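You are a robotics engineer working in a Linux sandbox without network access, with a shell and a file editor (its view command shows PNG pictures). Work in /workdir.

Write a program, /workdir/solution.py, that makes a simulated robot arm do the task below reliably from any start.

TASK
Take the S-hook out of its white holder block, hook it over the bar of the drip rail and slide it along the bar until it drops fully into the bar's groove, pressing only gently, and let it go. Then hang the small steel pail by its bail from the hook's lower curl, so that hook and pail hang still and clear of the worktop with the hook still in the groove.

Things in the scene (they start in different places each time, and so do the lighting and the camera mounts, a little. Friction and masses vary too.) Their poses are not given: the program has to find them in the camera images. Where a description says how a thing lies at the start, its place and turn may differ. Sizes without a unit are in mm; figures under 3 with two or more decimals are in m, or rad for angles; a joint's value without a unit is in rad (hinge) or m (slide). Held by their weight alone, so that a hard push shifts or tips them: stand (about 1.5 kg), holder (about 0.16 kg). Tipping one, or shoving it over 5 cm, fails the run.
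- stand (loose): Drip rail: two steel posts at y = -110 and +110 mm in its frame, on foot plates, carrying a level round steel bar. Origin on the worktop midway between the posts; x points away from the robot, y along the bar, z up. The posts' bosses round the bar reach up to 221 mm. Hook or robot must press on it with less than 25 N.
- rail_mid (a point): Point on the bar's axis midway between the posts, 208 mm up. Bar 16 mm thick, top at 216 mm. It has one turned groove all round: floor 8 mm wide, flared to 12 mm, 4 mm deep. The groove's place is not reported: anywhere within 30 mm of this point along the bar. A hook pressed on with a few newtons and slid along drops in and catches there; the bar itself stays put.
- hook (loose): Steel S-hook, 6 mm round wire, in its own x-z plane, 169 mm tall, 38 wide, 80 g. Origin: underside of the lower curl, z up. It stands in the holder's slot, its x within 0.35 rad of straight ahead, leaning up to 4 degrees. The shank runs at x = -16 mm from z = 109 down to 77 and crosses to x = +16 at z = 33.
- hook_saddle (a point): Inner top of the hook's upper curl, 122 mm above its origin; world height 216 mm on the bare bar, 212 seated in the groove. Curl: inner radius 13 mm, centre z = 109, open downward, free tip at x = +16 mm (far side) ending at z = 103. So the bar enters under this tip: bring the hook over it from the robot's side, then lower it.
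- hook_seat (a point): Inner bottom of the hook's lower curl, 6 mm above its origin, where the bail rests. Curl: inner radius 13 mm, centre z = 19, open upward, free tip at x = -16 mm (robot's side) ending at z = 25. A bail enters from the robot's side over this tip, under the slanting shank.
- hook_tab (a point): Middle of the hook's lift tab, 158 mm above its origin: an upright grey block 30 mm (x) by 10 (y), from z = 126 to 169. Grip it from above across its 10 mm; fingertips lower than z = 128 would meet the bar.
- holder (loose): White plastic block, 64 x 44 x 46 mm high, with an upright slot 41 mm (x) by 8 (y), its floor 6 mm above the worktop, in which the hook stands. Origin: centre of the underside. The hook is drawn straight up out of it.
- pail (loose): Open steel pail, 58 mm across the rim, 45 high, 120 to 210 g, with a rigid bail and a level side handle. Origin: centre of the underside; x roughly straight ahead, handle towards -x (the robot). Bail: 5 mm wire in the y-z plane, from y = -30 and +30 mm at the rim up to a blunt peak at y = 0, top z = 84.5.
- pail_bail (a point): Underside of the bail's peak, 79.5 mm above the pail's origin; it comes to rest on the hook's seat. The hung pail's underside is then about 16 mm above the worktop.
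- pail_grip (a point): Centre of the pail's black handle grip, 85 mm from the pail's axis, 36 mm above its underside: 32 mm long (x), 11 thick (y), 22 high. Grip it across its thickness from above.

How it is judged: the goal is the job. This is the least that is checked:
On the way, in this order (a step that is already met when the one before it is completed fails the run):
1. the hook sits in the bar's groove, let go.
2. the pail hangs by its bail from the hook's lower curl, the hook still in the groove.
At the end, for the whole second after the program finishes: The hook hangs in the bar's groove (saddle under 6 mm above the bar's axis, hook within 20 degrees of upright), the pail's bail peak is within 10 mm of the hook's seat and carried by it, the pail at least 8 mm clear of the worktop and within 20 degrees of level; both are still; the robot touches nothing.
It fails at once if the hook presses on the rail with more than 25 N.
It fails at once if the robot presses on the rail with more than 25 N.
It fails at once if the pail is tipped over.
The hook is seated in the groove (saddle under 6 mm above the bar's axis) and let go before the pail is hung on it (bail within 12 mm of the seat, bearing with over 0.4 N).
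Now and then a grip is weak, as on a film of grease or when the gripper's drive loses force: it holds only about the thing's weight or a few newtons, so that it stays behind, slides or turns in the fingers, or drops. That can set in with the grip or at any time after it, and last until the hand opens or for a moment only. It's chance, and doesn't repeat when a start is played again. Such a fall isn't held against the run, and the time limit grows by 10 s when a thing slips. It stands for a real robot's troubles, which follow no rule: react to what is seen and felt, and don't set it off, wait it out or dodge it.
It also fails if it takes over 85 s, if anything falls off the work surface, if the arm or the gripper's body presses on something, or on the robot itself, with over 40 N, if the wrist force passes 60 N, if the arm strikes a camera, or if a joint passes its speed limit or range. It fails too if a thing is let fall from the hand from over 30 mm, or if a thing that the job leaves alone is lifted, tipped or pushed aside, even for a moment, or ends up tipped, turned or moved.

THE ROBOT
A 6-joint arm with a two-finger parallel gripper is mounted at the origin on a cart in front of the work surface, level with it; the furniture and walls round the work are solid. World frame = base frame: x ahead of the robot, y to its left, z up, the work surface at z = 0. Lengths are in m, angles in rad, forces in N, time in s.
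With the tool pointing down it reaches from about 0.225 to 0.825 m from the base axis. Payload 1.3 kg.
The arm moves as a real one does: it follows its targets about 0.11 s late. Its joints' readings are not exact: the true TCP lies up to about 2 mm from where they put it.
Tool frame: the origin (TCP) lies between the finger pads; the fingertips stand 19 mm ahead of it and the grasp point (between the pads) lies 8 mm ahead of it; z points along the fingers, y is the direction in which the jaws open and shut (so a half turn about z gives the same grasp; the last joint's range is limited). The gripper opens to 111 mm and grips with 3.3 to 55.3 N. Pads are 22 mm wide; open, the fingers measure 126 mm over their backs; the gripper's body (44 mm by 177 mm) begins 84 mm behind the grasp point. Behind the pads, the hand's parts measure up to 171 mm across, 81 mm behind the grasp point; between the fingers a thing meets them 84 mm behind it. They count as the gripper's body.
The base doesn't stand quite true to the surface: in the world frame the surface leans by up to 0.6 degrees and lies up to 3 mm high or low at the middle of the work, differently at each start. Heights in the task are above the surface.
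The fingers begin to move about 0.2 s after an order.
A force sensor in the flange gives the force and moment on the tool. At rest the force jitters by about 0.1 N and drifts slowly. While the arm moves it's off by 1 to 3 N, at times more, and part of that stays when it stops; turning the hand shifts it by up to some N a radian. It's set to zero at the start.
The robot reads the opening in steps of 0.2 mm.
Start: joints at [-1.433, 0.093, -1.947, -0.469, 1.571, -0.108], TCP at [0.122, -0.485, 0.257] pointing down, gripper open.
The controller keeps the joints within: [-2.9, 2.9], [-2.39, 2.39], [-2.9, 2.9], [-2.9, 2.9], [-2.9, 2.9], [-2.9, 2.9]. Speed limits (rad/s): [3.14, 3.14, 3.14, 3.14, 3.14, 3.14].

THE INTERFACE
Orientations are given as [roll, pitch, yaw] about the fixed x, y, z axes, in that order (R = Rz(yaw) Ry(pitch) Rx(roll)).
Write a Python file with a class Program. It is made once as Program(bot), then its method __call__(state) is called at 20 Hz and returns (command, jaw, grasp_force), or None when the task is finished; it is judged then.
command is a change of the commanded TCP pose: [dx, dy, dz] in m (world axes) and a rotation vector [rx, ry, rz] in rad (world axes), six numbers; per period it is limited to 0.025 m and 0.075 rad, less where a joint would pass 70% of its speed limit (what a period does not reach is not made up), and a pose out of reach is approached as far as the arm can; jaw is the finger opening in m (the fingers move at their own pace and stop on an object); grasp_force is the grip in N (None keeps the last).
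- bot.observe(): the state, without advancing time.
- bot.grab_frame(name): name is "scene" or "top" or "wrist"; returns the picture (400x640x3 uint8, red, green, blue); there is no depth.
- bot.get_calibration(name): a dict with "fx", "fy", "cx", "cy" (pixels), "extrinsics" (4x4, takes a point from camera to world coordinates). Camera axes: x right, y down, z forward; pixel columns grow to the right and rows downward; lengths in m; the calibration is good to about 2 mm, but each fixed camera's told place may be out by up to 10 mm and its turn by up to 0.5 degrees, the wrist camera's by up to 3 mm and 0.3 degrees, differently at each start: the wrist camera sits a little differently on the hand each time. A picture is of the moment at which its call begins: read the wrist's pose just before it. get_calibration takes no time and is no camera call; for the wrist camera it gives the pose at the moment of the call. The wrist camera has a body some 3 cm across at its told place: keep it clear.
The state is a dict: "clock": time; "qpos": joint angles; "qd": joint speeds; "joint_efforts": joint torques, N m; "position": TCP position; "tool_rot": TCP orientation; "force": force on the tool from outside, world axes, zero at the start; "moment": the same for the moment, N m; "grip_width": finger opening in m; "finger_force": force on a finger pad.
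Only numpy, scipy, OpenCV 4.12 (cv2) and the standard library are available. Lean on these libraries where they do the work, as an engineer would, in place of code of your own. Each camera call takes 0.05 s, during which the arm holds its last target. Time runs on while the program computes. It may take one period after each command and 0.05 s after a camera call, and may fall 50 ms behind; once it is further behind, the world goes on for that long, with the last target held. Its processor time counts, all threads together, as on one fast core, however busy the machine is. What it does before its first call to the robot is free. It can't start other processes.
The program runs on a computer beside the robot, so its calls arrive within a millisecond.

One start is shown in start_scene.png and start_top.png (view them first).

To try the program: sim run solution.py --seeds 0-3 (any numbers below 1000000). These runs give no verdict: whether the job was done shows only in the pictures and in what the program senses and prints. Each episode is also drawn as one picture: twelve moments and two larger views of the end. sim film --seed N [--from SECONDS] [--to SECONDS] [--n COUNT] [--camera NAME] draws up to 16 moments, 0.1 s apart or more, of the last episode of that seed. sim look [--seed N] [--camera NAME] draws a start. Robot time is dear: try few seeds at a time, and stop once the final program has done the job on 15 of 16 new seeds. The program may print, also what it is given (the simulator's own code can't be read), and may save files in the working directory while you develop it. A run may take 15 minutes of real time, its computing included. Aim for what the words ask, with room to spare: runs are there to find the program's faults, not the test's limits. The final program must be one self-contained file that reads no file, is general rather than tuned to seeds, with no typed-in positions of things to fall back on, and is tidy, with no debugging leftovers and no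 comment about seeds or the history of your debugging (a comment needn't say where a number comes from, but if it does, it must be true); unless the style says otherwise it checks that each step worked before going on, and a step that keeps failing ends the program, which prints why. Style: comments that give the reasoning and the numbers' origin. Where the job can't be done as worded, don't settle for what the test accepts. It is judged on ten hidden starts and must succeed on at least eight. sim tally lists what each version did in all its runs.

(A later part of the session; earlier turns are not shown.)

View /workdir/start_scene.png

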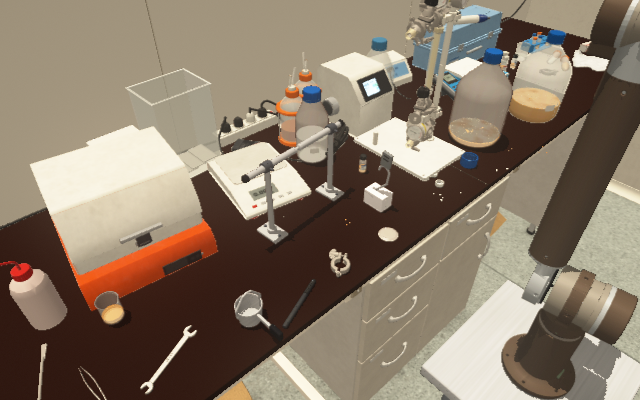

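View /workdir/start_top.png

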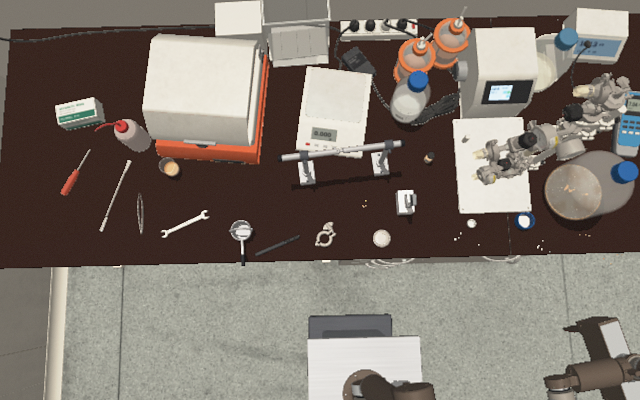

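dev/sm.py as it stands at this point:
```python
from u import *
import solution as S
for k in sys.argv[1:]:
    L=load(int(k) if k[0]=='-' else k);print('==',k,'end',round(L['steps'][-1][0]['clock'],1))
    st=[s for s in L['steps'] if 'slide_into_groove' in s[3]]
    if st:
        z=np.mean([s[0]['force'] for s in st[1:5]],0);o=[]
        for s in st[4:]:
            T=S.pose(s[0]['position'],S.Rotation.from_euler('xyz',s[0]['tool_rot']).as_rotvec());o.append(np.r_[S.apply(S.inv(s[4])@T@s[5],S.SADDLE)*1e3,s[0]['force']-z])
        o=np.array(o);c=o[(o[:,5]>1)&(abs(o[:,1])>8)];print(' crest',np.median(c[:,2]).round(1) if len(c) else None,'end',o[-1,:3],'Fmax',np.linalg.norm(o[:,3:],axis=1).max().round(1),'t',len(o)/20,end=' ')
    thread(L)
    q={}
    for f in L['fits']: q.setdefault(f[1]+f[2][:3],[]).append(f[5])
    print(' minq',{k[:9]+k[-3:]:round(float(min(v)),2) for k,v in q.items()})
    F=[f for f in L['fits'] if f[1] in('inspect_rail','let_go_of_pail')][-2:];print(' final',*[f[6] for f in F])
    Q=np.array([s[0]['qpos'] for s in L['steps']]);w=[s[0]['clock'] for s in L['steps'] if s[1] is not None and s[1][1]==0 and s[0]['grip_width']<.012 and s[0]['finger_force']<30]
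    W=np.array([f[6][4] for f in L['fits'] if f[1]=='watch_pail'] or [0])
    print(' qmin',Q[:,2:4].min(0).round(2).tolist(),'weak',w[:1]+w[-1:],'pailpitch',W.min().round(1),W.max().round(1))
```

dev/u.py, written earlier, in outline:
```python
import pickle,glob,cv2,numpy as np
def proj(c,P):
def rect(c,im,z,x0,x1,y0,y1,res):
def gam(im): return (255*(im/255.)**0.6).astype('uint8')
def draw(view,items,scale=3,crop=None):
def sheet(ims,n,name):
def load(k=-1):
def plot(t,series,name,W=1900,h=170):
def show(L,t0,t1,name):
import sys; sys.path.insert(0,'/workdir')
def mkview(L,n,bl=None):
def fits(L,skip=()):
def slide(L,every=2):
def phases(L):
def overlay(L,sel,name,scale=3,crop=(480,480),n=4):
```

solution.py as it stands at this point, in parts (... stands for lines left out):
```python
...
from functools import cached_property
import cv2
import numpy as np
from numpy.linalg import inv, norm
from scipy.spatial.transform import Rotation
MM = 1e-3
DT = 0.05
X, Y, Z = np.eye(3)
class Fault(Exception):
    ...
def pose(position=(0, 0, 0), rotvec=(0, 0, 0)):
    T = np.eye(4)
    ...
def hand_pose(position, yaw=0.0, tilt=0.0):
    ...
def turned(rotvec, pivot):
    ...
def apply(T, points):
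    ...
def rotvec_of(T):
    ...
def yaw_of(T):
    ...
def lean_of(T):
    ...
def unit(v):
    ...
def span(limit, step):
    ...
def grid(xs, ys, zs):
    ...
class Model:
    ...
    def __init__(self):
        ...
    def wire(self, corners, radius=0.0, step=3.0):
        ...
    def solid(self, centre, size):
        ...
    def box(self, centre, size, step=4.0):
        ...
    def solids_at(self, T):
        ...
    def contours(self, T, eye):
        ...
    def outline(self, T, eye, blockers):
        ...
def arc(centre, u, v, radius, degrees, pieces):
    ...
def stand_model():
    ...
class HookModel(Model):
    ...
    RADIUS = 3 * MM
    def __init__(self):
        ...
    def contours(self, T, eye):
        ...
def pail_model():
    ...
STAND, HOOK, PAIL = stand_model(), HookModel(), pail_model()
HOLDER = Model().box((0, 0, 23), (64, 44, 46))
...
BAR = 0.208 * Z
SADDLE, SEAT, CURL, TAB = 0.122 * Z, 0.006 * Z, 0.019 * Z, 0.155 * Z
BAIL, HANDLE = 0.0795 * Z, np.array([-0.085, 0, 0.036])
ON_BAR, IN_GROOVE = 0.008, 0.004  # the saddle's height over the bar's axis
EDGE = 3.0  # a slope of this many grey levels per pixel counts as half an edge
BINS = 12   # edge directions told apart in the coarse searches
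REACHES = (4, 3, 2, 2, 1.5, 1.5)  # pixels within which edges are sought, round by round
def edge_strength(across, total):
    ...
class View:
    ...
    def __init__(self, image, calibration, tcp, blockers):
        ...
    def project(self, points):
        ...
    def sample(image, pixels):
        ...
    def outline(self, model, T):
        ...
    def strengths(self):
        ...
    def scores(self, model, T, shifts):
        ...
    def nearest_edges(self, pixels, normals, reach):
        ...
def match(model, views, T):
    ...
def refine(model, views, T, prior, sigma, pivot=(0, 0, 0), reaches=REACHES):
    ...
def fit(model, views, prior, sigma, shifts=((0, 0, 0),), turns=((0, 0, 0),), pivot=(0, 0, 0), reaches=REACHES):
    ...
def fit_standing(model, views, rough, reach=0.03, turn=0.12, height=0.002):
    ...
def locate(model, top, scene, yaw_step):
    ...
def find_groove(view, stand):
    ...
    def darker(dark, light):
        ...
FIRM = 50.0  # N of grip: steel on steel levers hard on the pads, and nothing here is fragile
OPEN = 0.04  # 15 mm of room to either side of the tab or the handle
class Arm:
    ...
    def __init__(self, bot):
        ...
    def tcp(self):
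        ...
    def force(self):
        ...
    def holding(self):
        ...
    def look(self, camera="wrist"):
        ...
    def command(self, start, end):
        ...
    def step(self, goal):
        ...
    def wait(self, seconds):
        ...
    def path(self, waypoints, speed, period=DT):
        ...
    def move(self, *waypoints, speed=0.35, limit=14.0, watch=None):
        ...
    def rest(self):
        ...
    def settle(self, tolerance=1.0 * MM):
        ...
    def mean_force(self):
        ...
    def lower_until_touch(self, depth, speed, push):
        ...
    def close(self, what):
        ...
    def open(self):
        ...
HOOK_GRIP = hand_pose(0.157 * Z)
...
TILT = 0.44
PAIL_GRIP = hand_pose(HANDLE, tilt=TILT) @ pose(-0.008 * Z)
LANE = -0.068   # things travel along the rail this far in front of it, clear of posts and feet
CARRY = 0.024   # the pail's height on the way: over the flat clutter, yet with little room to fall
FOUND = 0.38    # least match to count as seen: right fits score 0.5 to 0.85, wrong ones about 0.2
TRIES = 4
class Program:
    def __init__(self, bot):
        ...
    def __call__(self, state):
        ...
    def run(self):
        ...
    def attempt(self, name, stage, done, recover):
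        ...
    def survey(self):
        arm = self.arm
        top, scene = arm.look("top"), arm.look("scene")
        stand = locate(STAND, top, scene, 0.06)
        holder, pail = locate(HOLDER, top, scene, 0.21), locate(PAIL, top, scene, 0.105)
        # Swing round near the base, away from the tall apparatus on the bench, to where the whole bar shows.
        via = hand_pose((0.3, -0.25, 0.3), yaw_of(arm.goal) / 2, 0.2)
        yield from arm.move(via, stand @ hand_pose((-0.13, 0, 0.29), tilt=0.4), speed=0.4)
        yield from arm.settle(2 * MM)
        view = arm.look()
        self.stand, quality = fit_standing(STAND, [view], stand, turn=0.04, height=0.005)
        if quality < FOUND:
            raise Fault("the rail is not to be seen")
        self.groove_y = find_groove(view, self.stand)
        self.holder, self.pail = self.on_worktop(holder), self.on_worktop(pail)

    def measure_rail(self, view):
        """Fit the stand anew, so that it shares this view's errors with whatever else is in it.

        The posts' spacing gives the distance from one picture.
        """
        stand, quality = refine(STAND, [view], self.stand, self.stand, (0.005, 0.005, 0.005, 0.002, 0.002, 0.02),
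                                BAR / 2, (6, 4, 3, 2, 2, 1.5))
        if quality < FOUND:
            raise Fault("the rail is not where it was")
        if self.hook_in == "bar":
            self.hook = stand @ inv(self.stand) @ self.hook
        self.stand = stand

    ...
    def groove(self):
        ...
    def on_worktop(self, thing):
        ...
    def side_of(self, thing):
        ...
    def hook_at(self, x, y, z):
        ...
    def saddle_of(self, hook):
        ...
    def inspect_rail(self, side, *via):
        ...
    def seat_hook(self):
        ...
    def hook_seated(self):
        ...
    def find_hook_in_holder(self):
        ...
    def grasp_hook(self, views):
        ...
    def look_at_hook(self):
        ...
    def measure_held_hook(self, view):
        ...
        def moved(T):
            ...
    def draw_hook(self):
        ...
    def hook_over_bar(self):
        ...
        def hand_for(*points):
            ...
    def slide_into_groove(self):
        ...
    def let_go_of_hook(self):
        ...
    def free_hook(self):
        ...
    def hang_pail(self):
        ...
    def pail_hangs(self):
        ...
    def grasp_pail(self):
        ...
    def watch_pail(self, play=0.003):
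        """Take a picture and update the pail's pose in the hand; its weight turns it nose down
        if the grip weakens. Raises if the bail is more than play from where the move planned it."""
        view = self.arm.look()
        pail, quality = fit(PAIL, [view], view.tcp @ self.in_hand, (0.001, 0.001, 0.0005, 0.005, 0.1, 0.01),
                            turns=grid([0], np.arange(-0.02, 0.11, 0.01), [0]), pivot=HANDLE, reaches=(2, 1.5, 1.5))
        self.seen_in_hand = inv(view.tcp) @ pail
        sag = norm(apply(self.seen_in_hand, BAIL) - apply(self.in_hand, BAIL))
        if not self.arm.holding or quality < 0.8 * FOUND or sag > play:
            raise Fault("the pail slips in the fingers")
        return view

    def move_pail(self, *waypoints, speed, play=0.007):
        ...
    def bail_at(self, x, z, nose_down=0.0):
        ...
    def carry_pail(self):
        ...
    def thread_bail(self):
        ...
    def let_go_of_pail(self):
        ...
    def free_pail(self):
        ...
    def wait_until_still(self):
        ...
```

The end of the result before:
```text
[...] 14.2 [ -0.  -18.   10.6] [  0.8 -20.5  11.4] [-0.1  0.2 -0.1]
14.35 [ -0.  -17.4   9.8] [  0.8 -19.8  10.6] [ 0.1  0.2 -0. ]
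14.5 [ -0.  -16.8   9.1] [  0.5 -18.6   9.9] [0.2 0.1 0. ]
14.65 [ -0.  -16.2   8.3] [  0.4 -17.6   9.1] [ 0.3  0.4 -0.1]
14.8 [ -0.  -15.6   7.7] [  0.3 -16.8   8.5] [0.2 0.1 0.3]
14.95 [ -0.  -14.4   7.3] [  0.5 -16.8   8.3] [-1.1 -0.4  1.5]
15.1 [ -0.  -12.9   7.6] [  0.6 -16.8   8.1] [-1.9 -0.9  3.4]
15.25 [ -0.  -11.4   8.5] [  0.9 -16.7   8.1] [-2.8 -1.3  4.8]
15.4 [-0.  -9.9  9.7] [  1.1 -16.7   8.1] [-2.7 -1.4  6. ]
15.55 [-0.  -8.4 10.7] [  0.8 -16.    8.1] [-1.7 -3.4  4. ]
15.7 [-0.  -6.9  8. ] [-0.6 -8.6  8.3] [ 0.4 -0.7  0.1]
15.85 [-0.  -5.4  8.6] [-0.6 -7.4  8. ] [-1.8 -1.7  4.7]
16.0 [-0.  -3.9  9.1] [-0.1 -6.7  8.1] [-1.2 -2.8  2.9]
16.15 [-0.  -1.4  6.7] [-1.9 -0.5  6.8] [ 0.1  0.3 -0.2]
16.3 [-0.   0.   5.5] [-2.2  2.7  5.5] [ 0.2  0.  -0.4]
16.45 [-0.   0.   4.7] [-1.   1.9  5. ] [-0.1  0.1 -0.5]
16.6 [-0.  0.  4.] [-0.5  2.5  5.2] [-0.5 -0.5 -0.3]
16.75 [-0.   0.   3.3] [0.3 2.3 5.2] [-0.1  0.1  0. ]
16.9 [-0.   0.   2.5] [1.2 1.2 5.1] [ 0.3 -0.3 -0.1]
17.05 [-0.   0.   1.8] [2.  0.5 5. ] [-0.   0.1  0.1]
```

```bash
cd /workdir; sed -i 's/        if quality < FOUND:\n            raise Fault("the hook is not to be seen in the hand")/X/' solution.py; python3 - <<'E'
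s=open('solution.py').read()
a='''        if quality < FOUND:
            raise Fault("the hook is not to be seen in the hand")'''
assert a in s
s=s.replace(a,a.replace('< FOUND','< HELD')).replace("quality < 0.8 * FOUND or sag","quality < HELD or sag")
s=s.replace("TRIES = 4\n","HELD = 0.28     # the same for a thing in the hand, whose shadow dulls the edges\nTRIES = 4\n")
open('solution.py','w').write(s)
E
cat > dev/tam.py <<'E'

_Q=Program
class Program(_Q):
    on=None;over=False;t0=None
    def tamper(self,st,r,names):
        if self.over: return r
        c,jaw,grip=r
        if self.on is None and jaw==0:
            stage,delay=CASE[0],CASE[1]
            if stage in names:
                if self.t0 is None: self.t0=st['clock']
                if (delay(self) if callable(delay) else st['clock']-self.t0>=delay): self.on=st['clock'];print('tamper at',self.on)
        if self.on is not None:
            if jaw>0 or st['clock']-self.on>CASE[4]: self.over=True;return r
            return c,CASE[2],CASE[3]
        return r
bx=lambda x:lambda s:apply(inv(s.hook)@s.arm.tcp@s.in_hand,BAIL)[0]>x
E
t(){ (cat solution.py dev/log.py dev/tam.py; echo "CASE=$3") > dev/tam_$1.py; sim run dev/tam_$1.py --seeds $2 | grep -v "^1 run" | sed "s/^/[$1] /"; }
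declare -f t > dev/t.sh
t stay 9 "('draw_hook',0,0.0115,3.3,9)"
t slotdrop 10 "('draw_hook',0.5,0.013,3.3,0.5)"
t slide 11 "('slide_into_groove',1.0,0.0105,3.3,9)"
t tip 12 "('thread_bail',bx(-0.022),0.0,3.3,9)"
t carrydrop 13 "('carry_pail',1.6,0.014,3.3,0.5)"
```

```text
[stay] seed 9: ran (48.71 s, 1.26 s of it while the program computed)
[stay]   peaks (forces smoothed over 0.04 s; joint_speed as a share of its limit): {'wrist_N': 4.14, 'joint_speed': 0.64}
[stay]   printed:
[stay]     tamper at 9.5833
[stay]     At 10.4 s, trying to seat the hook: the hook slides in the fingers.
[stay]     Done: the hook hangs in the groove and carries the pail.
[stay]     log 0889.82
[stay] seed 9 drawn, picture: /workdir/pics/film_44_9.png
[slotdrop] seed 10: ran (17.58 s, 1.88 s of it while the program computed)
[slotdrop]   peaks (forces smoothed over 0.04 s; joint_speed as a share of its limit): {'wrist_N': 2.65, 'joint_speed': 0.35}
[slotdrop]   printed:
[slotdrop]     tamper at 8.5583
[slotdrop]     At 8.9 s, trying to seat the hook: the hook slides in the fingers.
[slotdrop]     At 12.4 s, trying to seat the hook: the hook is not in its holder.
[slotdrop]     At 13.9 s, trying to seat the hook: the hook is not in its holder.
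[slotdrop]     At 15.4 s, trying to seat the hook: the hook is not in its holder.
[slotdrop]     Stopped: could not seat the hook in 4 tries.
[slotdrop]     log 0941.63
[slotdrop] seed 10 drawn, picture: /workdir/pics/film_45_10.png
[slide] seed 11: ran (41.14 s, 1.14 s of it while the program computed)
[slide]   peaks (forces smoothed over 0.04 s; joint_speed as a share of its limit): {'wrist_N': 3.81, 'joint_speed': 0.47}
[slide]   printed:
[slide]     tamper at 14.5667
[slide]     Done: the hook hangs in the groove and carries the pail.
[slide]     log 1113.57
[slide] seed 11 drawn, picture: /workdir/pics/film_46_11.png
[tip] seed 12: ran (39.32 s, 1.17 s of it while the program computed)
[tip]   peaks (forces smoothed over 0.04 s; joint_speed as a share of its limit): {'wrist_N': 6.63, 'joint_speed': 0.47}
[tip]   printed:
[tip]     tamper at 28.8
[tip]     At 28.9 s, trying to hang the pail: the pail slips in the fingers.
[tip]     Done: the hook hangs in the groove and carries the pail.
[tip]     log 1239.83
[tip] seed 12 drawn, picture: /workdir/pics/film_47_12.png
[carrydrop] seed 13: ran (60.11 s, 1.71 s of it while the program computed)
[carrydrop]   peaks (forces smoothed over 0.04 s; joint_speed as a share of its limit): {'wrist_N': 5.1, 'joint_speed': 0.46}
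[carrydrop]   printed:
[carrydrop]     At 24.4 s, trying to hang the pail: the pail slips in the fingers.
[carrydrop]     tamper at 33.925
[carrydrop]     At 34.3 s, trying to hang the pail: the pail slips in the fingers.
[carrydrop]     Done: the hook hangs in the groove and carries the pail.
[carrydrop]     log 1455.47
[carrydrop] seed 13 drawn, picture: /workdir/pics/film_48_13.png
```

```bash
cd /workdir/dev; python3 sm.py -5 -3 -2 -1; python3 -c "
from u import *
L=load('0941.63');fits(L);overlay(L,lambda f:f[2]=='HOOK','../a.png',n=4,crop=(480,480),scale=2)
L=load('1239.83');fits(L,('watch_pail','measure_rail'))
L=load('1113.57');slide(L,3)"; cd ..; sim film --seed 10 --from 8.2 --to 12.7 --n 16 --camera wrist
```

View /workdir/a.png

View /workdir/pics/film_45_10.png

```text
== -5 end 47.2
 crest 9.2 end [-0.4 -0.5  5.2] Fmax 4.8 t 2.65 pass [-26.7  -3.1  36.8] [-20.3  -2.4  34.5] [-13.4  -1.2  33.1] [-6.5 -0.6 32.7] end [-0.3 -0.4  5.4]
 minq {'surveySTASTA': 0.81, 'find_hookHOL': 0.83, 'find_hookHOO': 0.67, 'grasp_hooHOO': 0.63, 'measure_hHOO': 0.42, 'measure_rSTA': 0.59, 'inspect_rHOO': 0.63, 'grasp_paiPAI': 0.54, 'watch_paiPAI': 0.51, 'thread_baHOO': 0.83, 'let_go_ofPAI': 0.58}
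 final [-0.1 -1.2  3.9 -0.4 -0.7  0.9] [   0.4   -3.8 -110.4    2.2   -0.     0.3]
 qmin [-2.64, -2.2] weak [] pailpitch -0.7 0.5
== -3 end 39.6
 crest 7.6 end [ 0.2  0.4 -0.4] Fmax 4.3 t 4.6 pass [-29.2   0.   34.3] [-19.   -0.2  33.9] [-15.7  -0.3  32.9] [-5.4 -0.5 31.7] end [-0.1 -0.2  6.6]
 minq {'surveySTASTA': 0.82, 'find_hookHOL': 0.86, 'find_hookHOO': 0.73, 'grasp_hooHOO': 0.72, 'measure_hHOO': 0.74, 'measure_rSTA': 0.74, 'inspect_rHOO': 0.71, 'grasp_paiPAI': 0.61, 'watch_paiPAI': 0.53, 'thread_baHOO': 0.84, 'let_go_ofPAI': 0.58}
 final [ 0.2  0.9  3.9 -0.4 -0.5  0.1] [   1.4    1.  -110.8   -0.4   -1.     1. ]
 qmin [-2.68, -2.32] weak [] pailpitch -0.1 0.3
== -2 end 37.8
 crest 7.8 end [ 0.1 -2.1  5.2] Fmax 7.3 t 2.4 pass [-30.   -0.3  34.6] [-19.8  -0.3  33.9] [-71.4   4.8  13.4] [-71.4   4.8  13.4] end [-19.8  -0.3  33.9]
 minq {'surveySTASTA': 0.83, 'find_hookHOL': 0.72, 'find_hookHOO': 0.71, 'grasp_hooHOO': 0.62, 'measure_hHOO': 0.68, 'measure_rSTA': 0.71, 'inspect_rHOO': 0.66, 'grasp_paiPAI': 0.57, 'watch_paiPAI': 0.54, 'thread_baHOO': 0.86, 'let_go_ofPAI': 0.56}
 final [ 0.1 -1.7  3.9 -0.3 -2.6  1.5] [   2.7   -3.1 -107.7    1.    -4.7    4.5]
 qmin [-2.72, -2.33] weak [28.9, 30.75] pailpitch -0.5 5.4
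== -1 end 58.6
 crest 8.1 end [0.7 1.4 4.2] Fmax 5.3 t 3.1 pass [-27.3   0.3  37.5] [-21.    1.1  34.9] [-14.2   1.8  33.6] [-7.3  1.5 33.3] end [0.3 0.  6.2]
 minq {'surveySTASTA': 0.8, 'find_hookHOL': 0.87, 'find_hookHOO': 0.73, 'grasp_hooHOO': 0.62, 'measure_hHOO': 0.58, 'measure_rSTA': 0.67, 'inspect_rHOO': 0.66, 'grasp_paiPAI': 0.57, 'watch_paiPAI': 0.28, 'let_go_ofPAI': 0.55, 'thread_baHOO': 0.74}
 final [ 0.9  1.8  3.9  0.1  1.2 -1.1] [   0.2    2.4 -109.9   -0.7   -1.    -1.5]
 qmin [-2.51, -2.06] weak [24.35, 36.125] pailpitch -0.4 4.5
  3.9 survey               STAND  [2]            q=0.77 [604.8  42.4  -0.2   0.1   0.3  -4.9]
  4.9 find_hook_in_holder  HOLDER [3]            q=0.73 [472.  -90.1  -0.1   0.2   0.3   3.8]
  4.9 find_hook_in_holder  HOOK   [3]            q=0.67 [-131.4 -144.8  -80.8    0.9   -5.6    8.6]
  6.5 grasp_hook           HOOK   [3, 4]         q=0.67 [-131.3 -145.1  -81.1    0.9   -5.4    8.2]
  8.1 grasp_hook           HOOK   [5]            q=0.60 [-131.8 -144.   -80.8    0.8   -5.4    7.8]
  8.9 measure_held_hook    HOOK   [6]            q=0.30 [-2.5  1.4  0.1 -0.   0.6  0.2]
  8.9 measure_held_hook    HOOK   [6]            q=0.57 [ -4.3   2.1 -19.2   0.1  -0.7   0. ]
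 12.4 find_hook_in_holder  HOLDER [7]            q=0.72 [465.6 -87.2  -0.1   0.2   0.3   4.3]
 12.4 find_hook_in_holder  HOOK   [7]            q=0.20 [-152.2 -138.4  -83.    -2.2  -13.     9.9]
 12.4 find_hook_in_holder  HOOK   [7]            q=0.21 [-150.2 -138.2  -83.2   -2.3   -9.8   10. ]
 13.9 find_hook_in_holder  HOLDER [8]            q=0.74 [465.6 -87.2  -0.1   0.2   0.3   4.3]
 13.9 find_hook_in_holder  HOOK   [8]            q=0.20 [-151.5 -137.9  -82.8   -2.5  -12.5    9.7]
 13.9 find_hook_in_holder  HOOK   [8]            q=0.38 [-234.6 -154.3 -167.6    7.   -84.4    4.7]
 15.4 find_hook_in_holder  HOLDER [9]            q=0.74 [465.7 -87.1  -0.1   0.2   0.3   4.2]
 15.4 find_hook_in_holder  HOOK   [9]            q=0.20 [-151.6 -137.8  -82.9   -2.4  -12.6    9.6]
 15.4 find_hook_in_holder  HOOK   [9]            q=0.24 [-150.5 -138.2  -83.9   -2.3   -9.5    9.8]
  3.9 survey               STAND  [2]            q=0.83 [569.5  74.4   4.2  -0.   -0.2  -4.5]
  5.0 find_hook_in_holder  HOLDER [3]            q=0.72 [466.6 367.3   3.8   0.   -0.2  22. ]
  5.0 find_hook_in_holder  HOOK   [3]            q=0.71 [-136.9  288.9  -80.6    1.8   -6.6   26.7]
  6.4 grasp_hook           HOOK   [3, 4]         q=0.69 [-136.9  289.   -80.6    1.8   -6.5   27.1]
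  7.9 grasp_hook           HOOK   [5]            q=0.62 [-136.5  288.3  -80.4    1.9   -6.5   27.1]
  8.7 measure_held_hook    HOOK   [6]            q=0.68 [-0.3  0.4 -0.2  0.2  0.1  0.1]
  8.7 measure_held_hook    HOOK   [6]            q=0.71 [-0.2  0.4 -1.7  0.2  0.2  0.1]
 11.6 measure_held_hook    HOOK   [7]            q=0.80 [-0.9  0.4 -0.7  0.2  0.4  0.1]
 11.6 measure_held_hook    HOOK   [7]            q=0.82 [-1.2  0.4 -1.7  0.2  0.6  0.1]
 18.2 inspect_rail         HOOK   [8]            q=0.76 [ 0.1 -1.8  3.9 -0.3 -0.4  0.6]
 19.4 grasp_pail           PAIL   [9]            q=0.69 [ -38.8 -229.4 -128.3    0.     0.1  -11.8]
 20.4 grasp_pail           PAIL   [9, 10]        q=0.64 [ -38.2 -229.8 -128.7    0.1    0.   -11.9]
 22.1 grasp_pail           PAIL   [11]           q=0.57 [ -37.9 -230.4 -128.6    0.1    0.   -11.7]
 28.0 thread_bail          HOOK   [58]           q=0.86 [ 0.  -1.8  3.9 -0.3 -0.2  0.5]
 34.0 inspect_rail         HOOK   [68]           q=0.66 [ 0.1 -1.7  3.9 -0.3 -2.6  1.5]
 34.0 let_go_of_pail       PAIL   [67, 68]       q=0.56 [   2.7   -3.1 -107.7    1.    -4.7    4.5]
13.77 [  0.  -19.8  12.8] [  0.3 -20.3  13.2] [ 0.1  0.1 -0. ]
13.92 [  0.  -19.2  12. ] [  0.3 -20.4  13.1] [ 0.2  0.  -0.1]
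14.07 [  0.  -18.6  11.4] [  0.2 -20.4  12. ] [-0.2 -0.1  0.4]
14.22 [  0.  -18.   10.7] [  0.4 -20.4  11.3] [ 0.1 -0.   0.2]
14.37 [ -0.  -17.4  10. ] [  0.4 -20.4  10.7] [ 0.1 -0.1  0.1]
14.52 [  0.  -16.8   9.3] [  0.4 -19.7  10. ] [ 0.1 -0.2  0.2]
14.67 [  0.  -16.2   8.7] [  0.3 -18.    9.4] [ 0.1 -0.3  0.4]
14.82 [  0.  -15.3   8.2] [  0.5 -17.    9.1] [0.2 0.1 1.2]
14.97 [  0.  -13.8   7.9] [  0.7 -16.4   9. ] [ 0.4 -0.2  1.4]
15.12 [  0.  -12.3   7.7] [  0.8 -16.5   8.5] [ 0.2 -0.   1.4]
15.27 [  0.  -10.8   7.4] [  0.5 -16.6   7.6] [-0.2 -0.5  1.3]
15.42 [ 0.  -9.3  7.2] [  0.5 -14.    7.6] [-0.4 -1.   1.3]
15.57 [ 0.  -7.8  7.1] [  0.5 -12.1   7.6] [-0.3 -1.6  2.2]
15.72 [ 0.  -6.3  7.5] [ 0.3 -9.8  7.4] [-0.  -2.   3.1]
15.87 [ 0.  -4.8  7.9] [ 0.2 -8.   7.4] [ 0.1 -2.5  3.2]
16.02 [ 0.  -3.3  8.3] [ 0.  -6.2  7.4] [ 0.4 -2.3  3.4]
16.17 [ 0.  -1.8  8.6] [-1.1 -2.8  6.7] [ 1.1 -0.9  1.4]
16.32 [0.  0.  5.1] [-2.   1.6  5.2] [0.4 0.  1.4]
16.47 [ 0. -0.  4.] [-0.6  1.6  4.5] [-0.4  0.1  1. ]
16.62 [0.  0.  3.5] [0.4 1.4 4.6] [-0.3  0.1  0.5]
16.77 [0.  0.  3.1] [0.9 1.2 4.7] [-0.2 -0.1  0.7]
16.92 [0.  0.  2.6] [1.4 1.2 4.7] [-0.4  0.1  0.7]
17.07 [0.  0.  2.1] [0.9 0.7 3.6] [-0.2 -0.3  0.6]
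17.22 [0.  0.  1.7] [0.5 0.7 2.7] [ 0.1 -0.5  1. ]
17.37 [0.  0.  1.3] [0.3 0.6 2. ] [-0.4  0.1  0.9]
17.52 [0.  0.  0.9] [0.4 0.4 1.7] [0.1 0.2 1. ]
17.67 [0.  0.  0.4] [0.  0.4 0.9] [0.5 0.  0.6]
17.82 [0.  0.  0.1] [0.2 0.5 0.6] [0.6 0.3 1.3]
17.97 [ 0.  -0.  -0.2] [0.1 0.4 0.2] [0.3 0.2 1. ]
18.12 [ 0.   0.  -0.5] [ 0.1  0.4 -0.1] [0.3 0.1 1.2]
18.27 [ 0.   0.  -0.8] [ 0.1  0.4 -0.4] [0.3 0.5 1.4]
picture: /workdir/pics/part_1_10.png
```

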